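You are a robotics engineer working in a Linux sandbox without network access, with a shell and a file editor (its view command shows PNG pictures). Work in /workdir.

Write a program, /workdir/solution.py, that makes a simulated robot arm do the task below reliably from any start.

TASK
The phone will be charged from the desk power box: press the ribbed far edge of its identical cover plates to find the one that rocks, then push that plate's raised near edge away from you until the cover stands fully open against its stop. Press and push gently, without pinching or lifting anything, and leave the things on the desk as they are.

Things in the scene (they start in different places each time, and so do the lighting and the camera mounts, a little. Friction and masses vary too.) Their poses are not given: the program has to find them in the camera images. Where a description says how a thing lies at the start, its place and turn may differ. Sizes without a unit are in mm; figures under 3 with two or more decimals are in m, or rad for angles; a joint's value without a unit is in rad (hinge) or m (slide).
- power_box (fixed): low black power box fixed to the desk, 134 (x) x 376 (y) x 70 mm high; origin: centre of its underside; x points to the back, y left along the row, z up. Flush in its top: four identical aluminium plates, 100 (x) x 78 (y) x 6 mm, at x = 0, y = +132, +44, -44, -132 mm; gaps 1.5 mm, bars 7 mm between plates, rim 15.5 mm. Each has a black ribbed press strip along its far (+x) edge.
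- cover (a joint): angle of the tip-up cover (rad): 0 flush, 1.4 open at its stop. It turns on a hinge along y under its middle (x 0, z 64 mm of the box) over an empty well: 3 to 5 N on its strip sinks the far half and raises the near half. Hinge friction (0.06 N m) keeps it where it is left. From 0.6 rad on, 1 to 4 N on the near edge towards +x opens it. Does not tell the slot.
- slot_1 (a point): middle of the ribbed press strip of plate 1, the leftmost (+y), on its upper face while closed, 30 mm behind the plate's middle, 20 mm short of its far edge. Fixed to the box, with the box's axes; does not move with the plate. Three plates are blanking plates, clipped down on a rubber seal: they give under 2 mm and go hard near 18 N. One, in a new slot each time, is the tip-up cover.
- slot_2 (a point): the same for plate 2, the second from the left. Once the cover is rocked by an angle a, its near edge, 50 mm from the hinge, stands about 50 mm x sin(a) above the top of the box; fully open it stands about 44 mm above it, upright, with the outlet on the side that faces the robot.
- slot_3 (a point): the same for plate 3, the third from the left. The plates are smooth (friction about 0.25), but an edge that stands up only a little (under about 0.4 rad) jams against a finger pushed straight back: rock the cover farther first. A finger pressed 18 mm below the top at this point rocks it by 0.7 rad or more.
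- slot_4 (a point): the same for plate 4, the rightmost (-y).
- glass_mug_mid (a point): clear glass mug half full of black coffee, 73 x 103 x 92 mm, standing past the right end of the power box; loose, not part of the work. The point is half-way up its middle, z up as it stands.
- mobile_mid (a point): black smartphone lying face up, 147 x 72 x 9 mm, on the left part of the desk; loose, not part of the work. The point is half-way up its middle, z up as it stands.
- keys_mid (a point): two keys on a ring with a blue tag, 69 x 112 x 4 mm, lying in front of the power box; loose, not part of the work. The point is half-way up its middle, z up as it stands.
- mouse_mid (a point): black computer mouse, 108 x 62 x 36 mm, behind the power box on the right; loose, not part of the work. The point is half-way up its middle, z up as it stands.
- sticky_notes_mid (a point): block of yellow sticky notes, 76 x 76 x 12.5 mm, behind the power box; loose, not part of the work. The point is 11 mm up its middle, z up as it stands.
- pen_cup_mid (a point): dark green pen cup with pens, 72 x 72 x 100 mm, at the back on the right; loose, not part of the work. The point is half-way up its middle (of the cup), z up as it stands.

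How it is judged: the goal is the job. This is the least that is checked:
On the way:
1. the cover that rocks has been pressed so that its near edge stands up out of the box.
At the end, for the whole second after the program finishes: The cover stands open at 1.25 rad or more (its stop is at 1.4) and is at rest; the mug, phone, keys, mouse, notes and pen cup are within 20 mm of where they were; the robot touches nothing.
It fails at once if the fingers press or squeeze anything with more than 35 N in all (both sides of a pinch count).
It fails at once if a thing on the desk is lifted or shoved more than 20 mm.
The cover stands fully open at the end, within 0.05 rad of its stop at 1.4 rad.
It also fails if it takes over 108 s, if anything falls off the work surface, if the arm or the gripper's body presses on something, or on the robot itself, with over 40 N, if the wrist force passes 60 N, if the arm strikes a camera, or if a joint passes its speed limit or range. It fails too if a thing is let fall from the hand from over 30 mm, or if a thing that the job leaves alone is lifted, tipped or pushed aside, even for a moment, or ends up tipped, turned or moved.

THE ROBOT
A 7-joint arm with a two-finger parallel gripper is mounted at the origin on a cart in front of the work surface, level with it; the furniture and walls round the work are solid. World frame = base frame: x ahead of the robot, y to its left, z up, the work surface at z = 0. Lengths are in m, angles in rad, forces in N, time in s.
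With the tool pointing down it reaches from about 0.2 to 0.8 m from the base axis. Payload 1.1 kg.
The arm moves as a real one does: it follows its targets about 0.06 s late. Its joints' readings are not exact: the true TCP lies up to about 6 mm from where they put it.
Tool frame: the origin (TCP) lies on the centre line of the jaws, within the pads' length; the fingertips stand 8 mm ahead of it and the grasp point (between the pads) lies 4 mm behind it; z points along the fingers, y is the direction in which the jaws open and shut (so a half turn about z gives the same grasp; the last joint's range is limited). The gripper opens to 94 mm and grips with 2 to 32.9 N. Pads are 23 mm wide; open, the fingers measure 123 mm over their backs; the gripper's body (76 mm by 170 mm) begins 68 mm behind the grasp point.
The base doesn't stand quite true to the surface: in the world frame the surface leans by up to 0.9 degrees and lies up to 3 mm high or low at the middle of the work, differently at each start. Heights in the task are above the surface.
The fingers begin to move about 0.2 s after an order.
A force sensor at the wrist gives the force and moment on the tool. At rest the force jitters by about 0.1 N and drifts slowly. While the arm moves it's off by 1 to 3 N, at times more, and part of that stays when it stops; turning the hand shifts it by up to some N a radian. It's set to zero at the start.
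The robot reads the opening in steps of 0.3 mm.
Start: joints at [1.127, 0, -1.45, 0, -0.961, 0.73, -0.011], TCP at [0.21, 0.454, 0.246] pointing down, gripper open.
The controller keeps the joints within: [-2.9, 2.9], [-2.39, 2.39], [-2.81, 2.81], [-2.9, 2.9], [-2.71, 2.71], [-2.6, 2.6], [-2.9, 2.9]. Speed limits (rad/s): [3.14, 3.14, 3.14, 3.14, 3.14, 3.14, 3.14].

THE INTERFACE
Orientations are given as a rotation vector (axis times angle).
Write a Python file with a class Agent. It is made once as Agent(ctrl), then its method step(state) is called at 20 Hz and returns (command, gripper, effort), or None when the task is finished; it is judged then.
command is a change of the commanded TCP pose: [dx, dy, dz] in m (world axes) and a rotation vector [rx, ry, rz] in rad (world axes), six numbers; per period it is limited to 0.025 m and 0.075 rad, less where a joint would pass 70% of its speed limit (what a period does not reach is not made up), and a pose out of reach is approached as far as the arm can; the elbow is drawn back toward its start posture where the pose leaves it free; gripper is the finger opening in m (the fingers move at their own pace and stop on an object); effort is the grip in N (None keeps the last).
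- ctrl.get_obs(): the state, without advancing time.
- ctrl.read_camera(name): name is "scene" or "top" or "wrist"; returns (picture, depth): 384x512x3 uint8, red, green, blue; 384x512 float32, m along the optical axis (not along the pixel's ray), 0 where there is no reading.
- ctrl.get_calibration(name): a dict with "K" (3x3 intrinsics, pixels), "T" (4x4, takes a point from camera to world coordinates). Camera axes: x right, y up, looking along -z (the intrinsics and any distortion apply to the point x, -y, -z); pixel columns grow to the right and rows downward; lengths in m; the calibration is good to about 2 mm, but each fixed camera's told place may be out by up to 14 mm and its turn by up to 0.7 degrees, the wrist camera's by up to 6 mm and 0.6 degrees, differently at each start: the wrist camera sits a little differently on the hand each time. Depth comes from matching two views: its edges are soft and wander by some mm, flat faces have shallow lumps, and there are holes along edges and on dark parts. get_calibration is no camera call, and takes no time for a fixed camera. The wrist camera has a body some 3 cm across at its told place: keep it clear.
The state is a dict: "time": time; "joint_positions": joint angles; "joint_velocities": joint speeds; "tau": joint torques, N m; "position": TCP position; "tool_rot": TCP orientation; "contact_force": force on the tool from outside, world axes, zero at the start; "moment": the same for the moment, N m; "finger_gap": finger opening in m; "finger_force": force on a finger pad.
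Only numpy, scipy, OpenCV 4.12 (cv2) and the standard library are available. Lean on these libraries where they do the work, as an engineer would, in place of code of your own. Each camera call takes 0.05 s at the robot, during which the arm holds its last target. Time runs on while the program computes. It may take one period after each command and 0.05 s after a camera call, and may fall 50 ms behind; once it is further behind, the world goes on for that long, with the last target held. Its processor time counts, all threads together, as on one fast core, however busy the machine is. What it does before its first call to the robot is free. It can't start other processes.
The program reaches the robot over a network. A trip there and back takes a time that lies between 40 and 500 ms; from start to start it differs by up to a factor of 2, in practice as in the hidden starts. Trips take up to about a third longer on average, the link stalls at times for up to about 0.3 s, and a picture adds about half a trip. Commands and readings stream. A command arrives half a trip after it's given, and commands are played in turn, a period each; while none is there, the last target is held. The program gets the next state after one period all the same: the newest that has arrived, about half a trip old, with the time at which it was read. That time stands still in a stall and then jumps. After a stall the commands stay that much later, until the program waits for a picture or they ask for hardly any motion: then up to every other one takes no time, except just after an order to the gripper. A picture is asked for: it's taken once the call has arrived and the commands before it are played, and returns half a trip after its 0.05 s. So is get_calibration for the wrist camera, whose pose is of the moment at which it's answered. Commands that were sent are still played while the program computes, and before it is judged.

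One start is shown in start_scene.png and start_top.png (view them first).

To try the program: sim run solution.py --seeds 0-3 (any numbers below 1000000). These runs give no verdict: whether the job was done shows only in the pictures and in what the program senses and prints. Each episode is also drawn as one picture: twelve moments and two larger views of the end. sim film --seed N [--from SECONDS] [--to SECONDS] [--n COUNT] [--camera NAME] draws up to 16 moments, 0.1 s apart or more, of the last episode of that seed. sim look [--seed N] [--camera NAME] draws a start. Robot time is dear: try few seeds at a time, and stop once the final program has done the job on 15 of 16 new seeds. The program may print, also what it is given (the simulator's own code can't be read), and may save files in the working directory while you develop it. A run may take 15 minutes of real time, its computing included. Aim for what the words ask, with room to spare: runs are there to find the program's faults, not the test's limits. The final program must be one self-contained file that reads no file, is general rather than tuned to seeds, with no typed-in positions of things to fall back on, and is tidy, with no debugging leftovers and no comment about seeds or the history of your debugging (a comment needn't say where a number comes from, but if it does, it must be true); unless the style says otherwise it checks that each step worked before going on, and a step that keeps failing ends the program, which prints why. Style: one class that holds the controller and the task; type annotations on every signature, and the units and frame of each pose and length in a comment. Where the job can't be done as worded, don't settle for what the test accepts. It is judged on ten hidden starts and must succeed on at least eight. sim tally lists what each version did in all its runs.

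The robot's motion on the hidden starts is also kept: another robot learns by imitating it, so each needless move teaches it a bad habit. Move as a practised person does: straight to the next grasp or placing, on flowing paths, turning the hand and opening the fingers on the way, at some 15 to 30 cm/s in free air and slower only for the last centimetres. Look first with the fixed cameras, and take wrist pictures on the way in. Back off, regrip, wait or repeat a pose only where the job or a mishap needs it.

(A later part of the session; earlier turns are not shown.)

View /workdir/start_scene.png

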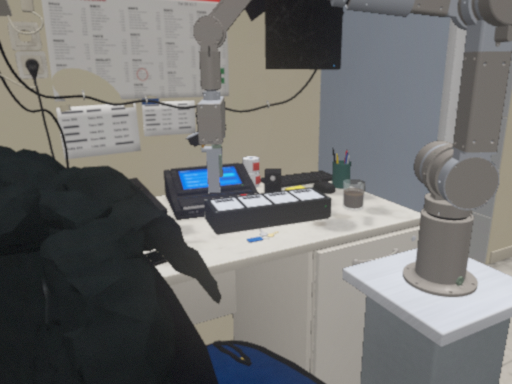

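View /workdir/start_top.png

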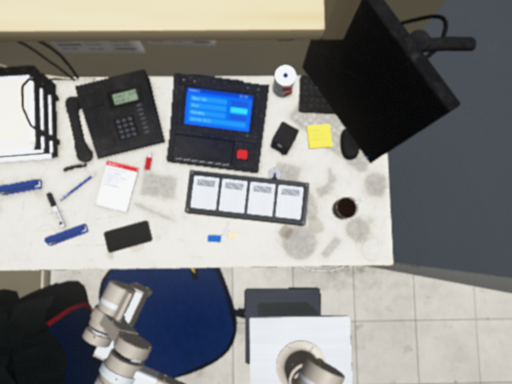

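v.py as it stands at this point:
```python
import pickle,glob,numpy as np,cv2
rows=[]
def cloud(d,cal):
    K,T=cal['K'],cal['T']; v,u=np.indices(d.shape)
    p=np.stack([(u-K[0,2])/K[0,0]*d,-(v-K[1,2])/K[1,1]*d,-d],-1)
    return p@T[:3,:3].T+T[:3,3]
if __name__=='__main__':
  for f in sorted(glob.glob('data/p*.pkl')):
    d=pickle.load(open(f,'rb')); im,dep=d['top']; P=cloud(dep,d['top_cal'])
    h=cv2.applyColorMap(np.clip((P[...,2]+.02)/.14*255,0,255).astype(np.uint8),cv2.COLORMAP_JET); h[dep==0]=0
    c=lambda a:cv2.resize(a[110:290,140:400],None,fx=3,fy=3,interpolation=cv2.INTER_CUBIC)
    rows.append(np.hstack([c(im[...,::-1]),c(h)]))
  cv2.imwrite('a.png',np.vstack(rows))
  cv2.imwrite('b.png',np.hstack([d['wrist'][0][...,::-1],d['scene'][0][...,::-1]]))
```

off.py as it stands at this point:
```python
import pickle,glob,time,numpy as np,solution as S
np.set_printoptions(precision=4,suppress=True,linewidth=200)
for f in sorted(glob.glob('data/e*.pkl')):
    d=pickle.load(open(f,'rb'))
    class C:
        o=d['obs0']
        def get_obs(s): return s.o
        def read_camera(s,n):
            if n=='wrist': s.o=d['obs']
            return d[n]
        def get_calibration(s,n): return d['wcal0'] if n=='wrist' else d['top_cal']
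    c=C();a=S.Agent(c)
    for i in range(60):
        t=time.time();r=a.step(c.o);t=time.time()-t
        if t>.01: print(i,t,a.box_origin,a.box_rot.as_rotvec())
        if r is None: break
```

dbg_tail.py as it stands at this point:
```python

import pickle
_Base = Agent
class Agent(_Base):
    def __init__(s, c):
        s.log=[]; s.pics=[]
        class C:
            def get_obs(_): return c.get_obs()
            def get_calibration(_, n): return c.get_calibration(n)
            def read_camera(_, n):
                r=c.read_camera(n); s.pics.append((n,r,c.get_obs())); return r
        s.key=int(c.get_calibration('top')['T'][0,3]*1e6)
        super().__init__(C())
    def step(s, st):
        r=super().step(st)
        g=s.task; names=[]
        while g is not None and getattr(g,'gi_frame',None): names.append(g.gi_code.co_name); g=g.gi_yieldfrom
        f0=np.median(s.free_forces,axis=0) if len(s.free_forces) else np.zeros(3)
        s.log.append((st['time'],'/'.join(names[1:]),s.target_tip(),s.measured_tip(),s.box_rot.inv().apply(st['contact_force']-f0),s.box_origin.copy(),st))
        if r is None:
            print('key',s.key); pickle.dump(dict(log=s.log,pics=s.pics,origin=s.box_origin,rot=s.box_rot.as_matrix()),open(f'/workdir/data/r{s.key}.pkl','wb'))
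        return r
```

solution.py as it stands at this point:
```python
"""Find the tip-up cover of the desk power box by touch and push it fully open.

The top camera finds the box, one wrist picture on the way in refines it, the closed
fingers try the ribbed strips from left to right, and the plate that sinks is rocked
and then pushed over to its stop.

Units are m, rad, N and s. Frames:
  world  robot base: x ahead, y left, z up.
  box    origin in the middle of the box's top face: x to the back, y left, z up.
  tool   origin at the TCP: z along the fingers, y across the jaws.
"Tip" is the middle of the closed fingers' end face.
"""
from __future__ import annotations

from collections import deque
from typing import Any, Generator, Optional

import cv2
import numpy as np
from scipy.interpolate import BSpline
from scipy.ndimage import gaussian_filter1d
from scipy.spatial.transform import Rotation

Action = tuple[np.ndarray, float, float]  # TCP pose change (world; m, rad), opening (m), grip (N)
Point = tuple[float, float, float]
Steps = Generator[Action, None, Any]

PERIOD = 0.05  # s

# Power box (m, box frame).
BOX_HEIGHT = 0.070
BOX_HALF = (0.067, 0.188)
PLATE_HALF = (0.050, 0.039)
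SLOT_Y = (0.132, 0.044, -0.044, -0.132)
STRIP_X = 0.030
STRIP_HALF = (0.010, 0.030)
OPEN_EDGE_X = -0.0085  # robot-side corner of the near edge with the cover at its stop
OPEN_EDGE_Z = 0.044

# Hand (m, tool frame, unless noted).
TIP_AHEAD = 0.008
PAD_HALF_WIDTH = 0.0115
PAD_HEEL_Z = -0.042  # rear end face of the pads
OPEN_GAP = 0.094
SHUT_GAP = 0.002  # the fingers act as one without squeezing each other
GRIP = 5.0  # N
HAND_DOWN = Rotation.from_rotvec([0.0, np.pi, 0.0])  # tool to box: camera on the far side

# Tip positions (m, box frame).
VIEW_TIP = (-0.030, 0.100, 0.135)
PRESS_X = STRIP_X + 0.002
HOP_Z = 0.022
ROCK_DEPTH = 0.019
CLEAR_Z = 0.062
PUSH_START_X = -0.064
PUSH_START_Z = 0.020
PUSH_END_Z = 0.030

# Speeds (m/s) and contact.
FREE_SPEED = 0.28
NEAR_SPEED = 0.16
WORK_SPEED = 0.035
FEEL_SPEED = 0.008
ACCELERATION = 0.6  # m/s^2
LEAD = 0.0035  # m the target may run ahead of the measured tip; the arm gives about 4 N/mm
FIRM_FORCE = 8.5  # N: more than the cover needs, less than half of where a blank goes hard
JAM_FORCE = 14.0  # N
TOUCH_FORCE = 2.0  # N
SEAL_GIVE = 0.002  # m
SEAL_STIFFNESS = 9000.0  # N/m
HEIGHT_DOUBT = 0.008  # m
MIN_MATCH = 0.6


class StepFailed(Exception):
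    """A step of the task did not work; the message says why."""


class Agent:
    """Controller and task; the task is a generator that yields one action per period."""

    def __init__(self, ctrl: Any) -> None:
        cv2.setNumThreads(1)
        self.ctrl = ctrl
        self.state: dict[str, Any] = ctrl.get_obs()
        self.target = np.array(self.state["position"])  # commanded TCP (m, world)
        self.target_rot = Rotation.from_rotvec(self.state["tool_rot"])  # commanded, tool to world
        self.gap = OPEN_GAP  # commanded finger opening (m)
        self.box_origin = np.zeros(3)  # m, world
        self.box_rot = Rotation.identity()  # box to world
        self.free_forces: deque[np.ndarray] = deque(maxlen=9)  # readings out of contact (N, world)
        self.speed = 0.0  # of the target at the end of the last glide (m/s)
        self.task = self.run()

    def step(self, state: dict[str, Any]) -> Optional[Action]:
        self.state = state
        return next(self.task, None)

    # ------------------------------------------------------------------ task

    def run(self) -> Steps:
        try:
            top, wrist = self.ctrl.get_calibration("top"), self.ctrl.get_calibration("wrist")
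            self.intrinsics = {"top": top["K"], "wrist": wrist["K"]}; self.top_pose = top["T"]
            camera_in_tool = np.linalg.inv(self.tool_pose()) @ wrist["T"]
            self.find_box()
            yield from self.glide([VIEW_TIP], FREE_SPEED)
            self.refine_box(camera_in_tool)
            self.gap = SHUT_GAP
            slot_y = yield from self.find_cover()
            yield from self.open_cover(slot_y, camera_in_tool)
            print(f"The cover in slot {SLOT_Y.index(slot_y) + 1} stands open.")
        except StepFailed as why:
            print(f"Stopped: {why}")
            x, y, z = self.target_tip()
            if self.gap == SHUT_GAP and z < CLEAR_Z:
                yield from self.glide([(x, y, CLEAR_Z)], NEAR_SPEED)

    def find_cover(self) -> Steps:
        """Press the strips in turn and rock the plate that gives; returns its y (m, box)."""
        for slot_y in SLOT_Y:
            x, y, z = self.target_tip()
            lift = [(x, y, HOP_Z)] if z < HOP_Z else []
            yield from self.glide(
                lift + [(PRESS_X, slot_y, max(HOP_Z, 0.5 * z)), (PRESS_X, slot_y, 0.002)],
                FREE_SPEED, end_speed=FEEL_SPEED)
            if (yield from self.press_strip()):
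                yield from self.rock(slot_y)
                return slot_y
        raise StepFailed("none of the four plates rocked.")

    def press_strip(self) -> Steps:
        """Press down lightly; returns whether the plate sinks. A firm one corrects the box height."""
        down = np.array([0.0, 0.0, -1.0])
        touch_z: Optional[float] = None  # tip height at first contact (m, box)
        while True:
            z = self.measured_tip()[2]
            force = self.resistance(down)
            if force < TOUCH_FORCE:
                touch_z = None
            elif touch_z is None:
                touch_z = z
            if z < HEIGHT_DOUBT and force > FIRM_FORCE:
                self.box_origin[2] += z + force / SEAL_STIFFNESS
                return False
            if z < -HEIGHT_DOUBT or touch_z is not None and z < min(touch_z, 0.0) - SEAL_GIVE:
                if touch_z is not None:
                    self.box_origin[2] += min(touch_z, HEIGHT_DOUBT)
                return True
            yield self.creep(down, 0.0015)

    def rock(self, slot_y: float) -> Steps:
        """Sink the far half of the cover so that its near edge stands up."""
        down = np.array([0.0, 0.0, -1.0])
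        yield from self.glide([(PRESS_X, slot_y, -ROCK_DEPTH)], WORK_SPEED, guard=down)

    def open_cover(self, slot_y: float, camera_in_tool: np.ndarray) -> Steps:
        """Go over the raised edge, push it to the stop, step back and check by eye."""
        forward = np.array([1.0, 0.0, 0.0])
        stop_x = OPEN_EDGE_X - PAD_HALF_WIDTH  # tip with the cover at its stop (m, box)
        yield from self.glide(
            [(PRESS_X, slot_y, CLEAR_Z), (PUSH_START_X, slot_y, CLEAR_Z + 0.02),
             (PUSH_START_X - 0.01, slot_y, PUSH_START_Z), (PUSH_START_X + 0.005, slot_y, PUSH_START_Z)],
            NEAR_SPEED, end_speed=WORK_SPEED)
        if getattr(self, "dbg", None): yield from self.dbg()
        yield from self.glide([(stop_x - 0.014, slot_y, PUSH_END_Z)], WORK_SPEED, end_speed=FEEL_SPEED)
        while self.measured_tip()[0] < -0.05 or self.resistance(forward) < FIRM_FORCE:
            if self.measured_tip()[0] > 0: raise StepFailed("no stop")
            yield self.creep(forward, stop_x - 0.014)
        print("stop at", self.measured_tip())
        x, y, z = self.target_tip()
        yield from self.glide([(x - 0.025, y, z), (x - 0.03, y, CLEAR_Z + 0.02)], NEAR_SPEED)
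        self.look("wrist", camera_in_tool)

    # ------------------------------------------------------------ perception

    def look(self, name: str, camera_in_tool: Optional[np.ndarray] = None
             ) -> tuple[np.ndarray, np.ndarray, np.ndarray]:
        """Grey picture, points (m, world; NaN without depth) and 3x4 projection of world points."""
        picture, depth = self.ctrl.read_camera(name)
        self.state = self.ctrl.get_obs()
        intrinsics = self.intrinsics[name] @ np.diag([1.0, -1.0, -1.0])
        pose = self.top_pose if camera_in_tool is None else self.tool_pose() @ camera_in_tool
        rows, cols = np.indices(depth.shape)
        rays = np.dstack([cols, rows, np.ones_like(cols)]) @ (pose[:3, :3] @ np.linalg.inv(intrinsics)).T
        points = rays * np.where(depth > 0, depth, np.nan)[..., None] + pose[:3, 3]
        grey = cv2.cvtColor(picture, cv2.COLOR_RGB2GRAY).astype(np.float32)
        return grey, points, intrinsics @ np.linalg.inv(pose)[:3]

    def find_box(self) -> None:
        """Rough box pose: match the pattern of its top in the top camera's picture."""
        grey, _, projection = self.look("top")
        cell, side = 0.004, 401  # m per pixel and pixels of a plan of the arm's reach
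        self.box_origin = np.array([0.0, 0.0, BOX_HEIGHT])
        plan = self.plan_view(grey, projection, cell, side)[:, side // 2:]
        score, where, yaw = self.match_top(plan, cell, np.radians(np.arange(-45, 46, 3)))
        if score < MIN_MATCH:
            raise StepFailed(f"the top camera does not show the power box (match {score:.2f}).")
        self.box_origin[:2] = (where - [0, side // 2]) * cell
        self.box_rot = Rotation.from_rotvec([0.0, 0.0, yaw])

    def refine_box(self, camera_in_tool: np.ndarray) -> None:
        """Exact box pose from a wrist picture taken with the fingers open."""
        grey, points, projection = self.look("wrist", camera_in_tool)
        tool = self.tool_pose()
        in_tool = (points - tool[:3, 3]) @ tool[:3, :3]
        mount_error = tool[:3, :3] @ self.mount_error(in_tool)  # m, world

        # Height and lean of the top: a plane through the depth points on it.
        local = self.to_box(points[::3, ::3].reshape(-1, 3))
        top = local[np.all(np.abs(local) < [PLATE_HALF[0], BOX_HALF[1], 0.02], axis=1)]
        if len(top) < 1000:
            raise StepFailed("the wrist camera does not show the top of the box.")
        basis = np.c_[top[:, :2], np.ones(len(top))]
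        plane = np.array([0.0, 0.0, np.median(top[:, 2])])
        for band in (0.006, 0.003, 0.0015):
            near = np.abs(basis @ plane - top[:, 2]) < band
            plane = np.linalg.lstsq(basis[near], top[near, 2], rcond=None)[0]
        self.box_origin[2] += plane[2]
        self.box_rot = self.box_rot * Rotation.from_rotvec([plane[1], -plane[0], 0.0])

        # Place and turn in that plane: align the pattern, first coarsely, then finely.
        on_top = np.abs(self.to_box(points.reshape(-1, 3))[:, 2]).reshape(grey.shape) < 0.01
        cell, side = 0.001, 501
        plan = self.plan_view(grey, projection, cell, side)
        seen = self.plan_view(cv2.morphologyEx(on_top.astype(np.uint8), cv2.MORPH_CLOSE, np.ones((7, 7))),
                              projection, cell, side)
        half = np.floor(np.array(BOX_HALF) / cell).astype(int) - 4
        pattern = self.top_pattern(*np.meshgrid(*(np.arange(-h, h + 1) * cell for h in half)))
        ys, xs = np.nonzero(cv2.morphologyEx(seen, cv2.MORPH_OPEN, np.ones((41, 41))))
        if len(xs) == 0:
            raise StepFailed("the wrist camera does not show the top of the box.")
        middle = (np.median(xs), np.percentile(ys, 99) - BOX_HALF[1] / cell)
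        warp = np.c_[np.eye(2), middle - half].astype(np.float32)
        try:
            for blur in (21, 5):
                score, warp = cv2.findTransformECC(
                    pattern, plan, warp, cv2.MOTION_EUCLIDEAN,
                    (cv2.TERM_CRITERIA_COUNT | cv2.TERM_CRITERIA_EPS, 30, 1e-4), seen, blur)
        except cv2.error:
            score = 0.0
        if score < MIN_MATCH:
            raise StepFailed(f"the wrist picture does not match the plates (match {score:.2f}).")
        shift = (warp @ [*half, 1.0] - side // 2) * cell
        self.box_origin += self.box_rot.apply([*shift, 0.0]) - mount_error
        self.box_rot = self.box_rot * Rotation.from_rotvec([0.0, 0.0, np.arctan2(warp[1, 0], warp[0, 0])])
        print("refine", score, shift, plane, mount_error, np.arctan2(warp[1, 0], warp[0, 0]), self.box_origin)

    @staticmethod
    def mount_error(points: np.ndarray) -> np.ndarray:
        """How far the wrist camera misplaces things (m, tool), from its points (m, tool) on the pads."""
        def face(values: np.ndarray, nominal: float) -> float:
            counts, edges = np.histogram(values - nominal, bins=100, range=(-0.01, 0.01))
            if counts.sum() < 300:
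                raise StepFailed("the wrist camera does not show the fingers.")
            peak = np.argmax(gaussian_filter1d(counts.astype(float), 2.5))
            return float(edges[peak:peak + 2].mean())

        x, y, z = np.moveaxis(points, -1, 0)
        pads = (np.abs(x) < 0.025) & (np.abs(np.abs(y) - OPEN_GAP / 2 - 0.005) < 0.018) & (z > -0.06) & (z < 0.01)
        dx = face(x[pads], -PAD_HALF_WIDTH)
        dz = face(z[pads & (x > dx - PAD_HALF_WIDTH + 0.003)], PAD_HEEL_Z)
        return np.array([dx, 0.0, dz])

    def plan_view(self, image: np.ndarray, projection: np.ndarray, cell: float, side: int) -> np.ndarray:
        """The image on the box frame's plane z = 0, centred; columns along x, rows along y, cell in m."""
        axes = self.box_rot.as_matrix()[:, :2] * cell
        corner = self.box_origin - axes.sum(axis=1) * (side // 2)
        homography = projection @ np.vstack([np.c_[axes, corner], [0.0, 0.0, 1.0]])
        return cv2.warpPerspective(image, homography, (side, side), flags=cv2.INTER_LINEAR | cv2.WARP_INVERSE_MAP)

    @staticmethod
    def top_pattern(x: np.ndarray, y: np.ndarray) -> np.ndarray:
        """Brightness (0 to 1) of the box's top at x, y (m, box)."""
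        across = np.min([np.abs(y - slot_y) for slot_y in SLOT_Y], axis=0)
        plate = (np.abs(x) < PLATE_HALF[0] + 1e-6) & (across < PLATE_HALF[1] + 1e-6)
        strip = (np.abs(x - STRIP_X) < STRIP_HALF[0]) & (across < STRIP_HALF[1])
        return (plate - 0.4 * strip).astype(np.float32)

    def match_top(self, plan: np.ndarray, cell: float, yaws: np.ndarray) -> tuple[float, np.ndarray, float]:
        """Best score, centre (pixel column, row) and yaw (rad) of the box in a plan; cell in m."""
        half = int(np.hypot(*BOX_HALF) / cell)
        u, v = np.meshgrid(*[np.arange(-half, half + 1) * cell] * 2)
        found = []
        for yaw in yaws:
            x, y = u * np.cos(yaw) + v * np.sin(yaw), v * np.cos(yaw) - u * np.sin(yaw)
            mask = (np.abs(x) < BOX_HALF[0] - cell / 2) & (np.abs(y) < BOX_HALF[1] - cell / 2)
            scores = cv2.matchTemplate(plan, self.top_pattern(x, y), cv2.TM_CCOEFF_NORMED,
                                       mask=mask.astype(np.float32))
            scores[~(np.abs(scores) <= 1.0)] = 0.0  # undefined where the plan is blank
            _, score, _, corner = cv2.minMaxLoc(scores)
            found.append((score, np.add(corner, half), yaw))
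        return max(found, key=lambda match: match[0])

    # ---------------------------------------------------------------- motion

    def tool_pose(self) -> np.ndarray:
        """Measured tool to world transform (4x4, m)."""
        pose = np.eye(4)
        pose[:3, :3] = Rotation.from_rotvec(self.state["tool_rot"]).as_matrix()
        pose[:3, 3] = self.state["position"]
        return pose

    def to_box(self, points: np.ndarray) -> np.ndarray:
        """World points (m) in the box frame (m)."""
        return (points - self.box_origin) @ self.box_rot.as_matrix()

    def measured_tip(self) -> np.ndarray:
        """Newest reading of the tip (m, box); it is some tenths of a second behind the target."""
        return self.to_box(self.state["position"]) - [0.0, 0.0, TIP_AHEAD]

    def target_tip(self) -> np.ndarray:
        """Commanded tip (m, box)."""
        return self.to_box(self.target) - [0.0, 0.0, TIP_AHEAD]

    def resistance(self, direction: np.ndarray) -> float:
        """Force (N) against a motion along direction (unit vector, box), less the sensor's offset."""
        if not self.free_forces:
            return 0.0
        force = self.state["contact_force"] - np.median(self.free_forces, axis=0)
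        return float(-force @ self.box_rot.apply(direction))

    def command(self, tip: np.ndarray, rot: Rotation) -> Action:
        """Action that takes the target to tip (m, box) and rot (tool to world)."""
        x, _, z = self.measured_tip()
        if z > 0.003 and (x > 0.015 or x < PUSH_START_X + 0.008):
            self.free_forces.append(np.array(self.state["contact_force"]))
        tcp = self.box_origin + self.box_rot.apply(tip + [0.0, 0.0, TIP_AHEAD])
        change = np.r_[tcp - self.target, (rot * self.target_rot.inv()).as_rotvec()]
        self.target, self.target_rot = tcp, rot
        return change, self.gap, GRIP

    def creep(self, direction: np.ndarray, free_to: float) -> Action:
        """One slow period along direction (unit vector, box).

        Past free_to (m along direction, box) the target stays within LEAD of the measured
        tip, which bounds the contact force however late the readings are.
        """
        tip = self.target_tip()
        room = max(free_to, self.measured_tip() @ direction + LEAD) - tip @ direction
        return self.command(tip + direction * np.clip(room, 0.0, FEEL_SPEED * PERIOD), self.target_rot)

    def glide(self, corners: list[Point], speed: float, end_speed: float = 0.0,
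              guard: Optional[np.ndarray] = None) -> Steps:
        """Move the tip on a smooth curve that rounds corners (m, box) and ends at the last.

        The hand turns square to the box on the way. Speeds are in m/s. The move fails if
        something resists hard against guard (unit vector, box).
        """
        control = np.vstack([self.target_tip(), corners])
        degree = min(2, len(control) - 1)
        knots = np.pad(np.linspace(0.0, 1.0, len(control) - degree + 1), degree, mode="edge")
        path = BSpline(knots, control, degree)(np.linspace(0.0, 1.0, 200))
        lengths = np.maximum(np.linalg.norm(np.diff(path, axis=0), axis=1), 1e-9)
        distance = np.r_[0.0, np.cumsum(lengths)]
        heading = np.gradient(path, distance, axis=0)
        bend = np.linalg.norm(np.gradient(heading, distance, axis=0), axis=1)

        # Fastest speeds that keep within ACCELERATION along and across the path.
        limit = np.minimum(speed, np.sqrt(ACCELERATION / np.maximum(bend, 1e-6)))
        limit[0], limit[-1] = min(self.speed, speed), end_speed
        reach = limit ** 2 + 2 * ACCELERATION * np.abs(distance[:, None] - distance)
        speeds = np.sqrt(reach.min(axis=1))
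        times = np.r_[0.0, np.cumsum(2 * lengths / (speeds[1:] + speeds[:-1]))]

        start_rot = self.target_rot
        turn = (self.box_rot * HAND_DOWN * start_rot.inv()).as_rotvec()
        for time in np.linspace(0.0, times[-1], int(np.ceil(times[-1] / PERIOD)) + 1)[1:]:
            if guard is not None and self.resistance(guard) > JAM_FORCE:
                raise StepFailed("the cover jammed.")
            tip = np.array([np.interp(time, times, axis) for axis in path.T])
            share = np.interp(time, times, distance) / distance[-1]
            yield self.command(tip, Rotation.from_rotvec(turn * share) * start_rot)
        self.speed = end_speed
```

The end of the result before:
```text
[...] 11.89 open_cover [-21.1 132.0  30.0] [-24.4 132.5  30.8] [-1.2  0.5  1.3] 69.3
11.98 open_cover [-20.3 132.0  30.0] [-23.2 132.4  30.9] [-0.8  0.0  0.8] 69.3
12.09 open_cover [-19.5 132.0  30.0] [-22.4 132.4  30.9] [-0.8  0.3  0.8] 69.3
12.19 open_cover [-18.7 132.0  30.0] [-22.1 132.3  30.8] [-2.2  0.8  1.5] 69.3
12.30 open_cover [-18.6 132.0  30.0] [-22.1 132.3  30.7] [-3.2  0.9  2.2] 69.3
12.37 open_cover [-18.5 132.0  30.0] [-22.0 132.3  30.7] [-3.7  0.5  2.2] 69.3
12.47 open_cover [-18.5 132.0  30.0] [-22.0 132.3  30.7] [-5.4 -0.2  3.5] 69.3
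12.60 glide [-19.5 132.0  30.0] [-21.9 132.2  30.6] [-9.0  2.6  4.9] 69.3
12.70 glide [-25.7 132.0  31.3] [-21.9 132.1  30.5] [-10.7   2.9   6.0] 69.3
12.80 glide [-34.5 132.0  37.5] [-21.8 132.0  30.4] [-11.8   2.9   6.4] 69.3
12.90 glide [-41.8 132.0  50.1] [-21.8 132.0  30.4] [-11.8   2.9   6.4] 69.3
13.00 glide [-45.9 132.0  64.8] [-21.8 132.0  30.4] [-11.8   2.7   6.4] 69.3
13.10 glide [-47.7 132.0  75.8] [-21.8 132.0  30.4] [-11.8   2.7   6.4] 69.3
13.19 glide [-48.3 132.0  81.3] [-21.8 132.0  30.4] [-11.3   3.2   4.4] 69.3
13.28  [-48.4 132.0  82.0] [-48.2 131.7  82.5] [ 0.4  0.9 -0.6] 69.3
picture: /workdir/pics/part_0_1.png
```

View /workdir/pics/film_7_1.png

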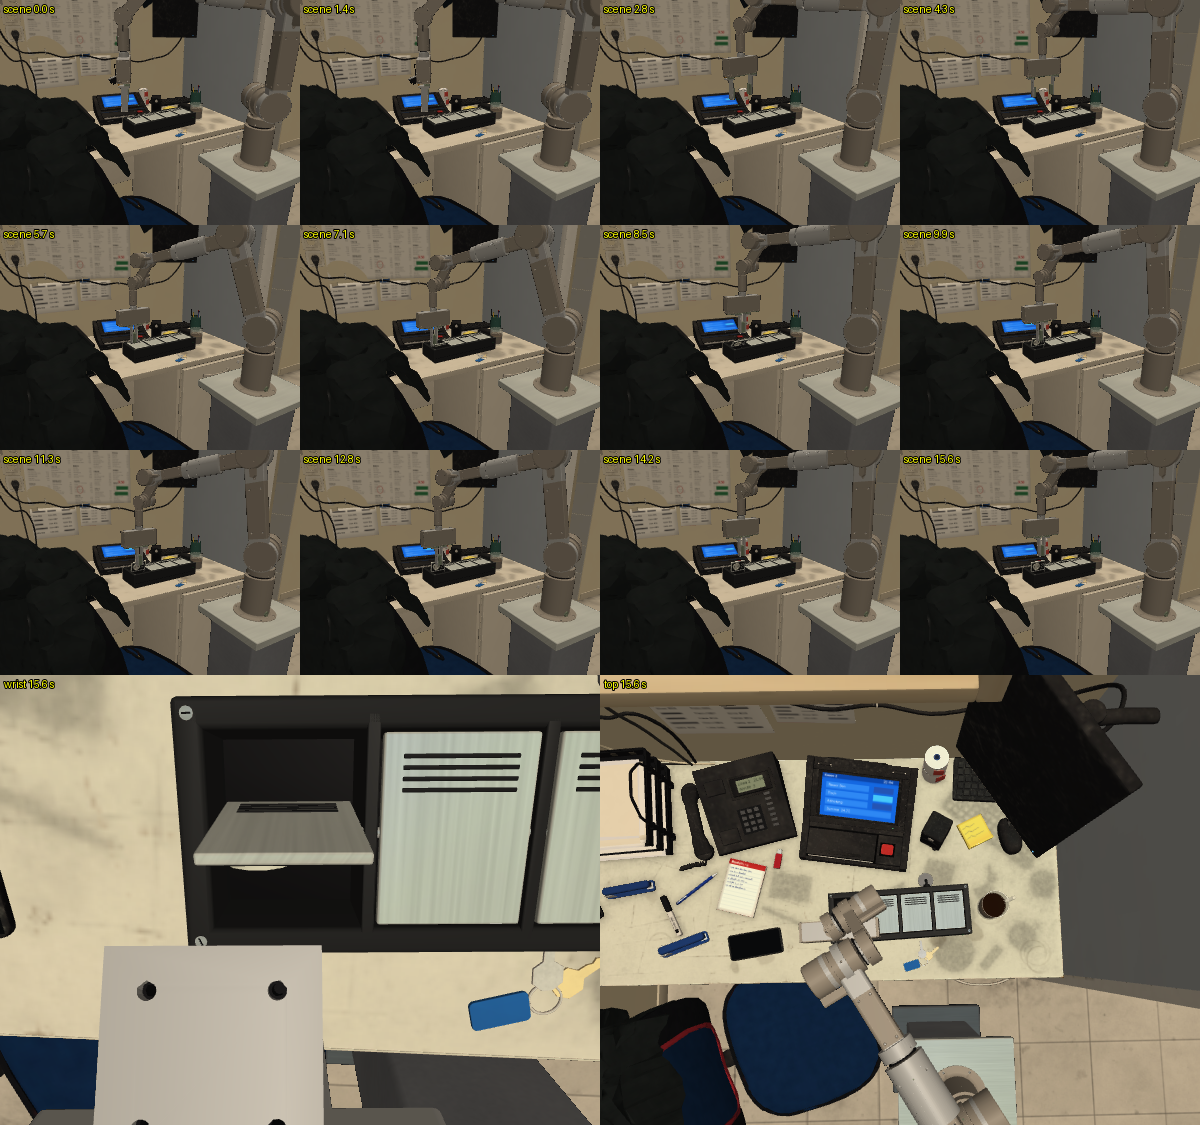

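```bash
cd /workdir; cat > ang.py <<'E'
import pickle,sys,glob,numpy as np,cv2
from v import cloud
from scipy.spatial.transform import Rotation as R
np.set_printoptions(precision=4,suppress=True)
e=pickle.load(open('data/e393369.pkl','rb'))
def pose(o):
    T=np.eye(4);T[:3,:3]=R.from_rotvec(o['tool_rot']).as_matrix();T[:3,3]=o['position'];return T
X=np.linalg.inv(pose(e['obs0']))@e['wcal0']['T']
ims=[]
for k in sys.argv[1:]:
    d=pickle.load(open(f'data/r{k}.pkl','rb')); n,(im,dep),o=d['pics'][-1]
    P=cloud(dep,dict(K=e['wcal0']['K'],T=pose(o)@X))[dep>0]; b=(P-d['origin'])@d['rot']; sy=d['log'][-1][2][1]
    b=b[(abs(b[:,1]-sy)<.03)&(abs(b[:,0])<.08)&(b[:,2]<.07)]
    img=np.full((500,700,3),255,np.uint8)
    for g in range(-70,71,10): cv2.line(img,(350+g*5,0),(350+g*5,500),(230,200,200) if g else (0,0,255)); cv2.line(img,(0,300+g*5),(700,300+g*5),(230,200,200) if g else (0,0,255))
    u=(b[:,0]*5000+350).astype(int);v=(300-b[:,2]*5000).astype(int);m=(u>=0)&(u<700)&(v>=0)&(v<500);img[v[m],u[m]]=0
    f=b[(b[:,2]>.0)&(b[:,2]<.035)&(b[:,0]>-.012)&(b[:,0]<.02)]
    print(k,np.arctan2(1,-np.polyfit(f[:,2],f[:,0],1)[0]),len(f))
    ims.append(img)
cv2.imwrite('a.png',np.vstack(ims))
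E
python3 ang.py 393369
```

View /workdir/a.png

```text
393369 1.400249566861702 2025
```

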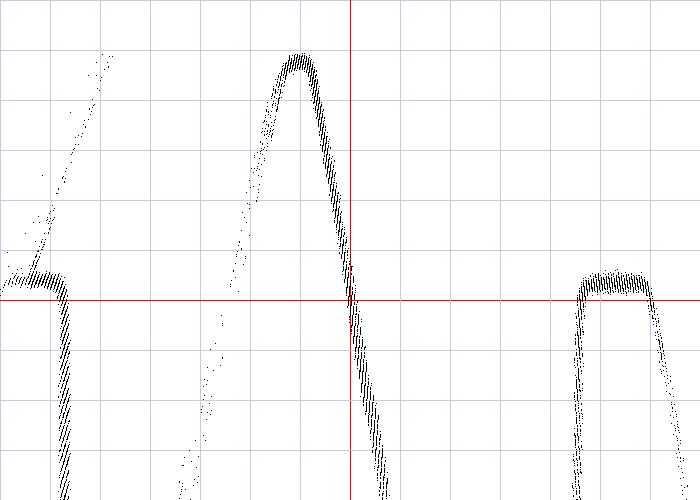

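```bash
cd /workdir; cat > solution.py <<'E'
"""Find the tip-up cover of the desk power box by touch and push it fully open.

The top camera finds the box and one wrist picture on the way in refines its pose. The
closed fingers try the ribbed strips from left to right, rock the plate that sinks and
push its raised edge to the stop. A last wrist picture measures the cover's angle.

Units are m, rad, N and s. Frames:
  world  robot base: x ahead, y left, z up.
  box    origin in the middle of the box's top face: x to the back, y left, z up.
  tool   origin at the TCP: z along the fingers, y across the jaws.
The "tip" is the middle of the closed fingers' end face.
"""
from __future__ import annotations

from collections import deque
from typing import Any, Generator, Optional

import cv2
import numpy as np
from scipy.interpolate import BSpline
from scipy.ndimage import gaussian_filter1d
from scipy.spatial.transform import Rotation

Action = tuple[np.ndarray, float, float]  # TCP pose change (m, rad; world), opening (m), grip (N)
Point = tuple[float, float, float]  # m, box
Steps = Generator[Action, None, Any]

PERIOD = 0.05  # s
TRIES = 3

# The power box (m, box frame; angles in rad).
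BOX_HEIGHT = 0.070
BOX_HALF = (0.067, 0.188)  # x, y
PLATE_HALF = (0.050, 0.039)  # x, y
STRIP_HALF = (0.010, 0.030)  # x, y
STRIP_X = 0.030
SLOT_Y = (0.132, 0.044, -0.044, -0.132)
HINGE_Z = -0.006
ROCKED_ANGLE = 0.6  # from here on the edge can be pushed
STOP_ANGLE = 1.4
OPEN_ANGLE = STOP_ANGLE - 0.04  # least measured angle that counts as open
BACK = np.array([1.0, 0.0, 0.0])
DOWN = np.array([0.0, 0.0, -1.0])

# The hand (m, tool frame).
TIP_AHEAD = 0.008
PAD_HALF_WIDTH = 0.0115  # along x
PAD_HEEL_Z = -0.042  # rear end face of the pads
OPEN_GAP = 0.094
SHUT_GAP = 0.002  # the fingers act as one without squeezing each other
GRIP = 5.0  # N
HAND_DOWN = Rotation.from_rotvec([0.0, np.pi, 0.0])  # tool to box; camera on the far side

# Places of the tip (m, box frame).
VIEW_TIP = (-0.038, 0.110, 0.135)
PRESS_X = STRIP_X + 0.002
HOP_Z = 0.022  # between strips
ROCK_Z = -0.020
CLEAR_Z = 0.060  # over the raised edge
FRONT_X = -0.068  # in front of the raised edge
PUSH_START_Z = 0.016
PUSH_END_Z = 0.034
STOP_X = -PLATE_HALF[0] * float(np.cos(STOP_ANGLE)) - PAD_HALF_WIDTH  # cover at its stop
CHECK_X, CHECK_Z = -0.046, 0.075

# Motion.
FREE_SPEED = 0.28  # m/s
NEAR_SPEED = 0.18  # m/s
WORK_SPEED = 0.035  # m/s
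FEEL_SPEED = 0.008  # m/s
TURN_SPEED = 0.8  # rad/s, mean over a move
ACCELERATION = 0.5  # m/s^2
LANDING_TIME = 0.12  # s, time constant with which a move slows into its end

# Touch.
LEAD = 0.0033  # m that the target may run ahead of the measured tip; the arm gives some 4 N/mm
TOUCH_FORCE = 1.5  # N
FIRM_FORCE = 7.0  # N, more than the cover needs to turn
SEAL_GIVE = 0.0025  # m, more than a blanking plate sinks
DOUBT = 0.008  # m, most that a surface may lie from where it is expected
FEEL_TIME = 6.0  # s

MIN_MATCH = 0.6  # correlation of a picture with the pattern of the box's top


class StepFailed(Exception):
    """A step of the task did not work; the message says why."""


class Agent:
    """Controller and task. The task is a generator that yields one action per period."""

    def __init__(self, ctrl: Any) -> None:
        cv2.setNumThreads(1)
        self.ctrl = ctrl
        self.state: dict[str, Any] = ctrl.get_obs()
        self.history: deque[dict[str, Any]] = deque(maxlen=200)  # recent states
        self.calibration = {name: ctrl.get_calibration(name) for name in ("top", "wrist")}
        # Wrist camera to tool (4x4, m).
        self.camera_in_tool = np.linalg.inv(self.tool_pose()) @ self.calibration["wrist"]["T"]
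        self.target = np.array(self.state["position"])  # commanded TCP (m, world)
        self.target_rot = Rotation.from_rotvec(self.state["tool_rot"])  # commanded, tool to world
        self.speed = 0.0  # m/s at which the last move ended
        self.gap = OPEN_GAP  # commanded finger opening (m)
        self.box_origin = np.array([0.0, 0.0, BOX_HEIGHT])  # m, world; x and y are yet to be found
        self.box_rot = Rotation.identity()  # box to world
        self.task = self.run()

    def step(self, state: dict[str, Any]) -> Optional[Action]:
        """The next action, or None once the task has ended."""
        self.state = state
        self.history.append(state)
        return next(self.task, None)

    # ---------------------------------------------------------------------- task

    def run(self) -> Steps:
        """The whole task; a failed step lifts the fingers clear and says why."""
        try:
            self.find_box()
            yield from self.glide([VIEW_TIP], FREE_SPEED)
            self.refine_box()
            self.gap = SHUT_GAP
            slot_y = yield from self.find_cover()
            angle = yield from self.open_cover(slot_y)
            print(f"The cover in slot {SLOT_Y.index(slot_y) + 1} stands open at {angle:.2f} rad.")
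        except StepFailed as why:
            print(f"Stopped: {why}")
            x, y, z = self.target_tip()
            if z < CLEAR_Z:
                yield from self.glide([(x, y, CHECK_Z)], NEAR_SPEED)

    def find_cover(self) -> Steps:
        """Press the strips in turn until a plate sinks; returns its y (m, box)."""
        bite = 0.002  # m; deeper once a touch has fixed the height of the top
        for slot_y in SLOT_Y * 2:
            if (yield from self.press_strip(slot_y, bite)):
                return slot_y
            bite = 0.003
        raise StepFailed("none of the four plates rocks.")

    def press_strip(self, slot_y: float, bite: float) -> Steps:
        """Press the strip at slot_y (m, box), at first by bite (m); returns whether it sinks."""
        x, y, z = self.target_tip()
        lift = [(x, y, HOP_Z)] if z < HOP_Z else []
        above = (PRESS_X, slot_y, max(HOP_Z, z / 2))
        yield from self.glide([*lift, above, (PRESS_X, slot_y, 0.002)], FREE_SPEED, FEEL_SPEED)
        firm, depth = yield from self.feel(DOWN, 0.0, bite, SEAL_GIVE)
        if abs(depth) < DOUBT:
            self.box_origin[2] -= depth
        elif firm:
            raise StepFailed("the finger met something where no plate should be.")
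        return not firm

    def open_cover(self, slot_y: float) -> Steps:
        """From its strip, rock the cover at slot_y (m, box) and push it open; returns its angle."""
        angle = 0.0  # rad
        for attempt in range(TRIES):
            if angle < ROCKED_ANGLE:
                if attempt > 0 and not (yield from self.press_strip(slot_y, 0.003)):
                    raise StepFailed("the cover no longer rocks.")
                yield from self.rock(slot_y)
            else:
                yield from self.go_in_front(slot_y, [(FRONT_X, slot_y, CLEAR_Z)])
            yield from self.push_edge(slot_y)
            angle = self.cover_angle(slot_y)
            if angle >= OPEN_ANGLE:
                return angle
            print(f"The cover stands at only {angle:.2f} rad.")
        raise StepFailed(f"the cover is not at its stop after {TRIES} tries.")

    def rock(self, slot_y: float) -> Steps:
        """Sink the far half of the cover at slot_y (m, box), then go over its raised edge."""
        self.history.clear()
        yield from self.glide([(PRESS_X, slot_y, ROCK_Z)], WORK_SPEED)
        yield from self.go_in_front(slot_y, [(PRESS_X, slot_y, CLEAR_Z), (FRONT_X, slot_y, CLEAR_Z + 0.005)])
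        deepest = min(self.measured_tip(state)[2] for state in self.history)  # m, box
        if deepest > ROCK_Z + 0.006:
            raise StepFailed(f"the cover sank by only {-1000 * deepest:.0f} mm.")

    def go_in_front(self, slot_y: float, via: list[Point]) -> Steps:
        """Come down in front of the raised edge at slot_y by way of via (m, box), heading for it."""
        end = [(FRONT_X, slot_y, PUSH_START_Z), (FRONT_X + 0.012, slot_y, PUSH_START_Z)]
        yield from self.glide(via + end, NEAR_SPEED, WORK_SPEED)

    def push_edge(self, slot_y: float) -> Steps:
        """Push the edge at slot_y (m, box) to the stop, rising with it, and draw back."""
        arc = [(-0.046, slot_y, PUSH_START_Z), (-0.034, slot_y, PUSH_END_Z),
               (STOP_X - 0.005, slot_y, PUSH_END_Z)]
        yield from self.glide(arc, WORK_SPEED, FEEL_SPEED)
        yield from self.feel(BACK, STOP_X, 0.0, DOUBT)
        yield from self.glide([(CHECK_X, slot_y, PUSH_END_Z), (CHECK_X, slot_y, CHECK_Z)], NEAR_SPEED)

    # ---------------------------------------------------------------- perception

    def look(self, name: str) -> tuple[np.ndarray, np.ndarray, np.ndarray]:
        """A camera's grey picture, its points (m, world; NaN without depth) and 3x4 projection."""
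        picture, depth = self.ctrl.read_camera(name)
        self.state = self.ctrl.get_obs()
        pose = self.tool_pose() @ self.camera_in_tool if name == "wrist" else self.calibration[name]["T"]
        intrinsics = self.calibration[name]["K"] @ np.diag([1.0, -1.0, -1.0])
        rows, cols = np.indices(depth.shape)
        rays = np.dstack([cols, rows, np.ones_like(cols)]) @ (pose[:3, :3] @ np.linalg.inv(intrinsics)).T
        points = rays * np.where(depth > 0, depth, np.nan)[..., None] + pose[:3, 3]
        grey = cv2.cvtColor(picture, cv2.COLOR_RGB2GRAY).astype(np.float32)
        return grey, points, intrinsics @ np.linalg.inv(pose)[:3]

    def find_box(self) -> None:
        """Rough box pose: search the top camera's picture for the pattern of the box's top."""
        grey, _, projection = self.look("top")
        cell, half = 0.004, 210  # m per pixel; pixels from the base to the edge of the search
        plan = self.plan_view(grey, projection, cell, half)[:, half:]
        radius = int(np.hypot(*BOX_HALF) / cell)  # pixels
        u, v = np.meshgrid(*[np.arange(-radius, radius + 1) * cell] * 2)
        matches = []
        for yaw in np.radians(np.arange(-45, 46, 3)):
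            x, y = u * np.cos(yaw) + v * np.sin(yaw), v * np.cos(yaw) - u * np.sin(yaw)
            inside = (np.abs(x) < BOX_HALF[0] - cell / 2) & (np.abs(y) < BOX_HALF[1] - cell / 2)
            scores = cv2.matchTemplate(plan, self.top_pattern(x, y), cv2.TM_CCOEFF_NORMED,
                                       mask=inside.astype(np.float32))
            scores[~(np.abs(scores) <= 1.0)] = 0.0  # undefined where the plan is blank
            _, score, _, corner = cv2.minMaxLoc(scores)
            matches.append((score, corner, yaw))
        score, (col, row), yaw = max(matches)
        if score < MIN_MATCH:
            raise StepFailed(f"the top camera does not show the power box (match {score:.2f}).")
        self.box_origin[:2] = (col + radius) * cell, (row + radius - half) * cell
        self.box_rot = Rotation.from_rotvec([0.0, 0.0, yaw])

    def refine_box(self) -> None:
        """Exact box pose from a wrist picture, taken with the fingers open."""
        grey, points, projection = self.look("wrist")
        self.level_box(points)
        self.align_box(grey, points, projection)
        tool = self.tool_pose()
        error = self.mount_error((points - tool[:3, 3]) @ tool[:3, :3])  # m, tool
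        self.camera_in_tool[:3, 3] -= error
        self.box_origin -= tool[:3, :3] @ error

    def level_box(self, points: np.ndarray) -> None:
        """Set the height and lean of the box from a plane through its top's points (m, world)."""
        local = self.to_box(points[::3, ::3].reshape(-1, 3))
        top = local[np.all(np.abs(local) < [PLATE_HALF[0], BOX_HALF[1], 0.02], axis=1)]
        if len(top) < 1000:
            raise StepFailed("the wrist camera does not show the top of the box.")
        basis = np.c_[top[:, :2], np.ones(len(top))]
        plane = np.array([0.0, 0.0, np.median(top[:, 2])])  # slopes along x and y, height (m)
        for band in (0.006, 0.003, 0.0015):
            near = np.abs(basis @ plane - top[:, 2]) < band
            plane = np.linalg.lstsq(basis[near], top[near, 2], rcond=None)[0]
        self.box_origin[2] += plane[2]
        self.box_rot = self.box_rot * Rotation.from_rotvec([plane[1], -plane[0], 0.0])

    def align_box(self, grey: np.ndarray, points: np.ndarray, projection: np.ndarray) -> None:
        """Set the place and turn of the box by laying its pattern on a view (points in m, world)."""
        cell, half, search = 0.001, 250, 40  # m per pixel; pixels; pixels
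        plan = self.plan_view(grey, projection, cell, half)
        on_top = (np.abs(self.to_box(points)[..., 2]) < 0.01).astype(np.uint8)
        seen = self.plan_view(cv2.morphologyEx(on_top, cv2.MORPH_CLOSE, np.ones((7, 7))), projection, cell, half)
        nx, ny = (int(size / cell) - 4 for size in BOX_HALF)  # pixels, short of the outer edge
        pattern = self.top_pattern(*np.meshgrid(np.arange(-nx, nx + 1) * cell, np.arange(-ny, ny + 1) * cell))

        # The left two plates are in full view: find them, then align all that is seen.
        window = plan[half - search:half + ny + search + 1, half - nx - search:half + nx + search + 1]
        corner = cv2.minMaxLoc(cv2.matchTemplate(window, pattern[ny:], cv2.TM_CCOEFF_NORMED))[3]
        warp = np.c_[np.eye(2), np.add(corner, half - search) - [nx, ny]].astype(np.float32)
        criteria = (cv2.TERM_CRITERIA_COUNT | cv2.TERM_CRITERIA_EPS, 40, 1e-5)
        try:
            score, warp = cv2.findTransformECC(pattern, plan, warp, cv2.MOTION_EUCLIDEAN, criteria, seen, 7)
        except cv2.error:
            score = 0.0
        if score < MIN_MATCH:
            raise StepFailed(f"the wrist picture does not match the plates (match {score:.2f}).")
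        shift = (warp @ [nx, ny, 1.0] - half) * cell  # m, box
        self.box_origin += self.box_rot.apply([*shift, 0.0])
        self.box_rot = self.box_rot * Rotation.from_rotvec([0.0, 0.0, np.arctan2(warp[1, 0], warp[0, 0])])

    @staticmethod
    def mount_error(points: np.ndarray) -> np.ndarray:
        """How far the wrist camera misplaces the open pads (m, tool), from its points (m, tool)."""
        def face_offset(values: np.ndarray, nominal: float) -> float:
            counts, edges = np.histogram(values - nominal, bins=100, range=(-0.01, 0.01))
            if counts.sum() < 300:
                raise StepFailed("the wrist camera does not show the fingers.")
            peak = np.argmax(gaussian_filter1d(counts.astype(float), 2.5))
            return float(edges[peak:peak + 2].mean())

        x, y, z = np.moveaxis(points, -1, 0)
        pads = (np.abs(x) < 0.025) & (np.abs(np.abs(y) - OPEN_GAP / 2) < 0.02) & (z > -0.06) & (z < TIP_AHEAD)
        dx = face_offset(x[pads], -PAD_HALF_WIDTH)
        dz = face_offset(z[pads & (x > dx - PAD_HALF_WIDTH + 0.003)], PAD_HEEL_Z)
        return np.array([dx, 0.0, dz])

    def cover_angle(self, slot_y: float) -> float:
        """Angle (rad) of the plate at slot_y (m, box): a line through its profile near the hinge."""
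        x, y, z = self.to_box(self.look("wrist")[1].reshape(-1, 3)).T
        face = (np.abs(y - slot_y) < 0.028) & (np.hypot(x, z - HINGE_Z) < 0.038)
        if face.sum() < 200:
            raise StepFailed("the wrist camera does not show the cover.")
        profile = 1000 * np.c_[x[face], z[face]].astype(np.float32)  # mm, box
        dx, dz = cv2.fitLine(profile, cv2.DIST_HUBER, 1.0, 0.01, 0.001).ravel()[:2]
        return float(np.arctan2(abs(dz), abs(dx)))

    def plan_view(self, image: np.ndarray, projection: np.ndarray, cell: float, half: int) -> np.ndarray:
        """The image laid on z = 0 (box): columns along x, rows along y, cell m per pixel, half pixels each way."""
        axes = self.box_rot.as_matrix()[:, :2] * cell
        corner = self.box_origin - axes.sum(axis=1) * half  # m, world
        homography = projection @ np.vstack([np.c_[axes, corner], [0.0, 0.0, 1.0]])
        return cv2.warpPerspective(image, homography, (2 * half + 1,) * 2,
                                   flags=cv2.INTER_LINEAR | cv2.WARP_INVERSE_MAP)

    @staticmethod
    def top_pattern(x: np.ndarray, y: np.ndarray) -> np.ndarray:
        """Brightness (0 to 1) of the box's top at x, y (m, box)."""
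        across = np.min([np.abs(y - slot_y) for slot_y in SLOT_Y], axis=0)
        plate = (np.abs(x) < PLATE_HALF[0] + 1e-6) & (across < PLATE_HALF[1] + 1e-6)
        strip = (np.abs(x - STRIP_X) < STRIP_HALF[0]) & (across < STRIP_HALF[1])
        return (plate - 0.4 * strip).astype(np.float32)

    # -------------------------------------------------------------------- motion

    def tool_pose(self) -> np.ndarray:
        """Measured transform from tool to world (4x4, m)."""
        pose = np.eye(4)
        pose[:3, :3] = Rotation.from_rotvec(self.state["tool_rot"]).as_matrix()
        pose[:3, 3] = self.state["position"]
        return pose

    def to_box(self, points: np.ndarray) -> np.ndarray:
        """Points (m, world) in the box frame (m)."""
        return (points - self.box_origin) @ self.box_rot.as_matrix()

    def measured_tip(self, state: dict[str, Any]) -> np.ndarray:
        """The tip (m, box) as read in a state."""
        return self.to_box(state["position"]) + DOWN * TIP_AHEAD

    def target_tip(self) -> np.ndarray:
        """The commanded tip (m, box)."""
        return self.to_box(self.target) + DOWN * TIP_AHEAD

    def command(self, tip: np.ndarray, rot: Rotation) -> Action:
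        """The action that takes the target to tip (m, box) and rot (tool to world)."""
        tcp = self.box_origin + self.box_rot.apply(tip - DOWN * TIP_AHEAD)  # m, world
        change = np.r_[tcp - self.target, (rot * self.target_rot.inv()).as_rotvec()]
        self.target, self.target_rot = tcp, rot
        return change, self.gap, GRIP

    def glide(self, corners: list[Point], speed: float, end_speed: float = 0.0) -> Steps:
        """Move the tip on a smooth curve that rounds corners (m, box) and ends at the last.

        The hand turns square to the box on the way. Speeds are in m/s.
        """
        control = np.vstack([self.target_tip(), corners])
        degree = min(2, len(control) - 1)
        knots = np.pad(np.linspace(0.0, 1.0, len(control) - degree + 1), degree, mode="edge")
        path = BSpline(knots, control, degree)(np.linspace(0.0, 1.0, 200))  # m, box
        lengths = np.maximum(np.linalg.norm(np.diff(path, axis=0), axis=1), 1e-9)
        distance = np.r_[0.0, np.cumsum(lengths)]  # m along the path
        bend = np.linalg.norm(np.gradient(np.gradient(path, distance, axis=0), distance, axis=0), axis=1)
        start_rot = self.target_rot
        turn = (self.box_rot * HAND_DOWN * start_rot.inv()).as_rotvec()  # rad, world

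        # The fastest speeds that keep within ACCELERATION along and across the path.
        speed = min(speed, TURN_SPEED * distance[-1] / max(np.linalg.norm(turn), 1e-6))
        limit = np.minimum(speed, np.sqrt(ACCELERATION / np.maximum(bend, 1e-6)))
        limit = np.minimum(limit, end_speed + (distance[-1] - distance) / LANDING_TIME)
        limit[0] = min(limit[0], self.speed)
        speeds = np.sqrt(np.min(limit ** 2 + 2 * ACCELERATION * np.abs(distance[:, None] - distance), axis=1))
        times = np.r_[0.0, np.cumsum(2 * lengths / (speeds[1:] + speeds[:-1]))]

        for time in np.linspace(0.0, times[-1], int(np.ceil(times[-1] / PERIOD)) + 1)[1:]:
            tip = np.array([np.interp(time, times, axis) for axis in path.T])
            share = np.interp(time, times, distance) / distance[-1]
            yield self.command(tip, Rotation.from_rotvec(turn * share ** 2 * (3 - 2 * share)) * start_rot)
        self.speed = end_speed

    def feel(self, direction: np.ndarray, expected: float, bite: float, give: float) -> Steps:
        """Creep along direction (unit vector, box) onto a surface; lengths in m along it.

        Readings come late, so beyond expected + bite the target stays within LEAD of the
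        measured tip, which bounds the force. Ends when the surface is firm or has yielded
        by give, and returns whether it is firm and where it was first touched.
        """
        touched: Optional[float] = None
        firm, reached = True, expected  # whatever holds the finger for FEEL_TIME is firm too
        for _ in range(round(FEEL_TIME / PERIOD)):
            tip, measured = self.target_tip(), self.measured_tip(self.state)
            limit = expected + bite
            if np.linalg.norm(measured - tip) < 0.012:  # the readings have caught up with this move
                reached = float(measured @ direction)
                force = self.resistance(direction, min(expected, reached) - 0.003)
                if force < TOUCH_FORCE:
                    touched = None
                elif touched is None:
                    touched = reached
                if force > FIRM_FORCE:
                    break
                if reached > expected + DOUBT or (touched is not None and reached > max(touched, expected) + give):
                    firm = False
                    break
                limit = max(limit, reached + LEAD)
            advance = np.clip(limit - tip @ direction, 0.0, FEEL_SPEED * PERIOD)
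            yield self.command(tip + direction * advance, self.target_rot)
        self.speed = 0.0 if firm else FEEL_SPEED
        return firm, reached if touched is None else touched

    def resistance(self, direction: np.ndarray, before: float) -> float:
        """Force (N) against direction (unit vector, box) since the tip passed before (m along it)."""
        earlier = []
        for state in reversed(self.history):
            if self.measured_tip(state) @ direction < before:
                earlier.append(state["contact_force"])
                if len(earlier) == 7:
                    break
        if not earlier:
            return 0.0
        return float((np.median(earlier, axis=0) - self.state["contact_force"]) @ self.box_rot.apply(direction))
E
python3 - <<'E'
s=open('dbg_tail.py').read()
s=s.replace("f0=np.median(s.free_forces,axis=0) if len(s.free_forces) else np.zeros(3)","f0=s.f0")
s=s.replace("s.measured_tip()","s.measured_tip(st)").replace("s.log=[];","s.log=[]; s.f0=np.zeros(3);")
s+='''    def refine_box(s):
        o=s.box_origin.copy(); c=s.camera_in_tool[:3,3].copy(); super().refine_box(); s.f0=s.state['contact_force']
        print('box',s.box_origin.round(3),'yaw',np.degrees(s.box_rot.as_rotvec()).round(1),'moved',((s.box_origin-o)*1e3).round(1),'mount',((s.camera_in_tool[:3,3]-c)*1e3).round(1))
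    def feel(s,d,e,b,g):
        t=s.state['time']; r=yield from super().feel(d,e,b,g); print('feel',d.argmax() and 'z' or ('x' if d[0] else 'z'),r[0],round((r[1]-e)*1e3,1),'t',round(t,1),round(s.state['time']-t,1)); return r
'''
open('dbg_tail.py','w').write(s)
E
python3 off.py; cat solution.py dbg_tail.py > dev.py; sim run dev.py --seeds 0,2,3,4 || sim run dev.py --seeds 2-5
```

```text
0 0.2858469486236572 [0.448 0.064 0.07 ] [ 0.      0.     -0.3142]
50 0.03273653984069824 [0.4441 0.0677 0.0702] [ 0.02   -0.0018 -0.3055]
0 0.27422142028808594 [0.48  0.164 0.07 ] [0.     0.     0.0524]
42 0.031273841857910156 [0.4911 0.1547 0.0697] [0.0067 0.0071 0.0598]
seed 0: ran (26.49 s, 0.3 s of it while the program computed)
  peaks (forces smoothed over 0.04 s; joint_speed as a share of its limit): {'wrist_N': 12.18, 'joint_speed': 0.24}
  printed:
    box [0.444 0.068 0.07 ] yaw [  1.2  -0.1 -17.5] moved [-3.6  3.5 -0.1] mount [-4.1  0.   3.1]
    feel z True -0.2 t 6.2 1.7
    feel z True -1.0 t 9.0 1.1
    feel z False -1.3 t 11.2 1.9
    feel x True -0.3 t 17.0 5.8
    The cover in slot 3 stands open at 1.40 rad.
    key 386860
seed 2: ran (19.61 s, 0.31 s of it while the program computed)
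  peaks (forces smoothed over 0.04 s; joint_speed as a share of its limit): {'wrist_N': 12.89, 'joint_speed': 0.26}
  printed:
    box [0.475 0.204 0.069] yaw [ 0.5 -0.4 -3.5] moved [-9.1  0.4 -0.6] mount [-5.3  0.   0.7]
    feel z True -0.2 t 5.8 1.6
    feel z False 0.0 t 8.6 1.9
    feel x True -0.6 t 14.3 1.8
    The cover in slot 2 stands open at 1.39 rad.
    key 365964
seed 3: ran (26.78 s, 0.3 s of it while the program computed)
  peaks (forces smoothed over 0.04 s; joint_speed as a share of its limit): {'wrist_N': 10.38, 'joint_speed': 0.23}
  printed:
    box [0.503 0.092 0.066] yaw [ 0.8 -1.1 -7.6] moved [ 3.5 15.7 -4. ] mount [-0.3  0.   4.3]
    feel z True 0.7 t 6.0 1.7
    feel z True -0.7 t 8.7 1.3
    feel z False -0.8 t 11.2 2.0
    feel x True 0.2 t 17.1 6.0
    The cover in slot 3 stands open at 1.39 rad.
    key 363210
seed 4: ran (19.14 s, 0.32 s of it while the program computed)
  peaks (forces smoothed over 0.04 s; joint_speed as a share of its limit): {'wrist_N': 13.03, 'joint_speed': 0.25}
  printed:
    box [0.473 0.093 0.072] yaw [  0.2   0.2 -19.2] moved [12.5 -2.7  1.9] mount [ 0.1  0.  -3.7]
    feel z True -0.7 t 6.1 1.4
    feel z False -0.7 t 8.6 1.7
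    feel x True -0.3 t 14.1 1.6
    The cover in slot 2 stands open at 1.40 rad.
    key 391903
seed 0 drawn, picture: /workdir/pics/film_11_0.png
seed 2 drawn, picture: /workdir/pics/film_11_2.png
seed 3 drawn, picture: /workdir/pics/film_11_3.png
seed 4 drawn, picture: /workdir/pics/film_11_4.png
4 run
```

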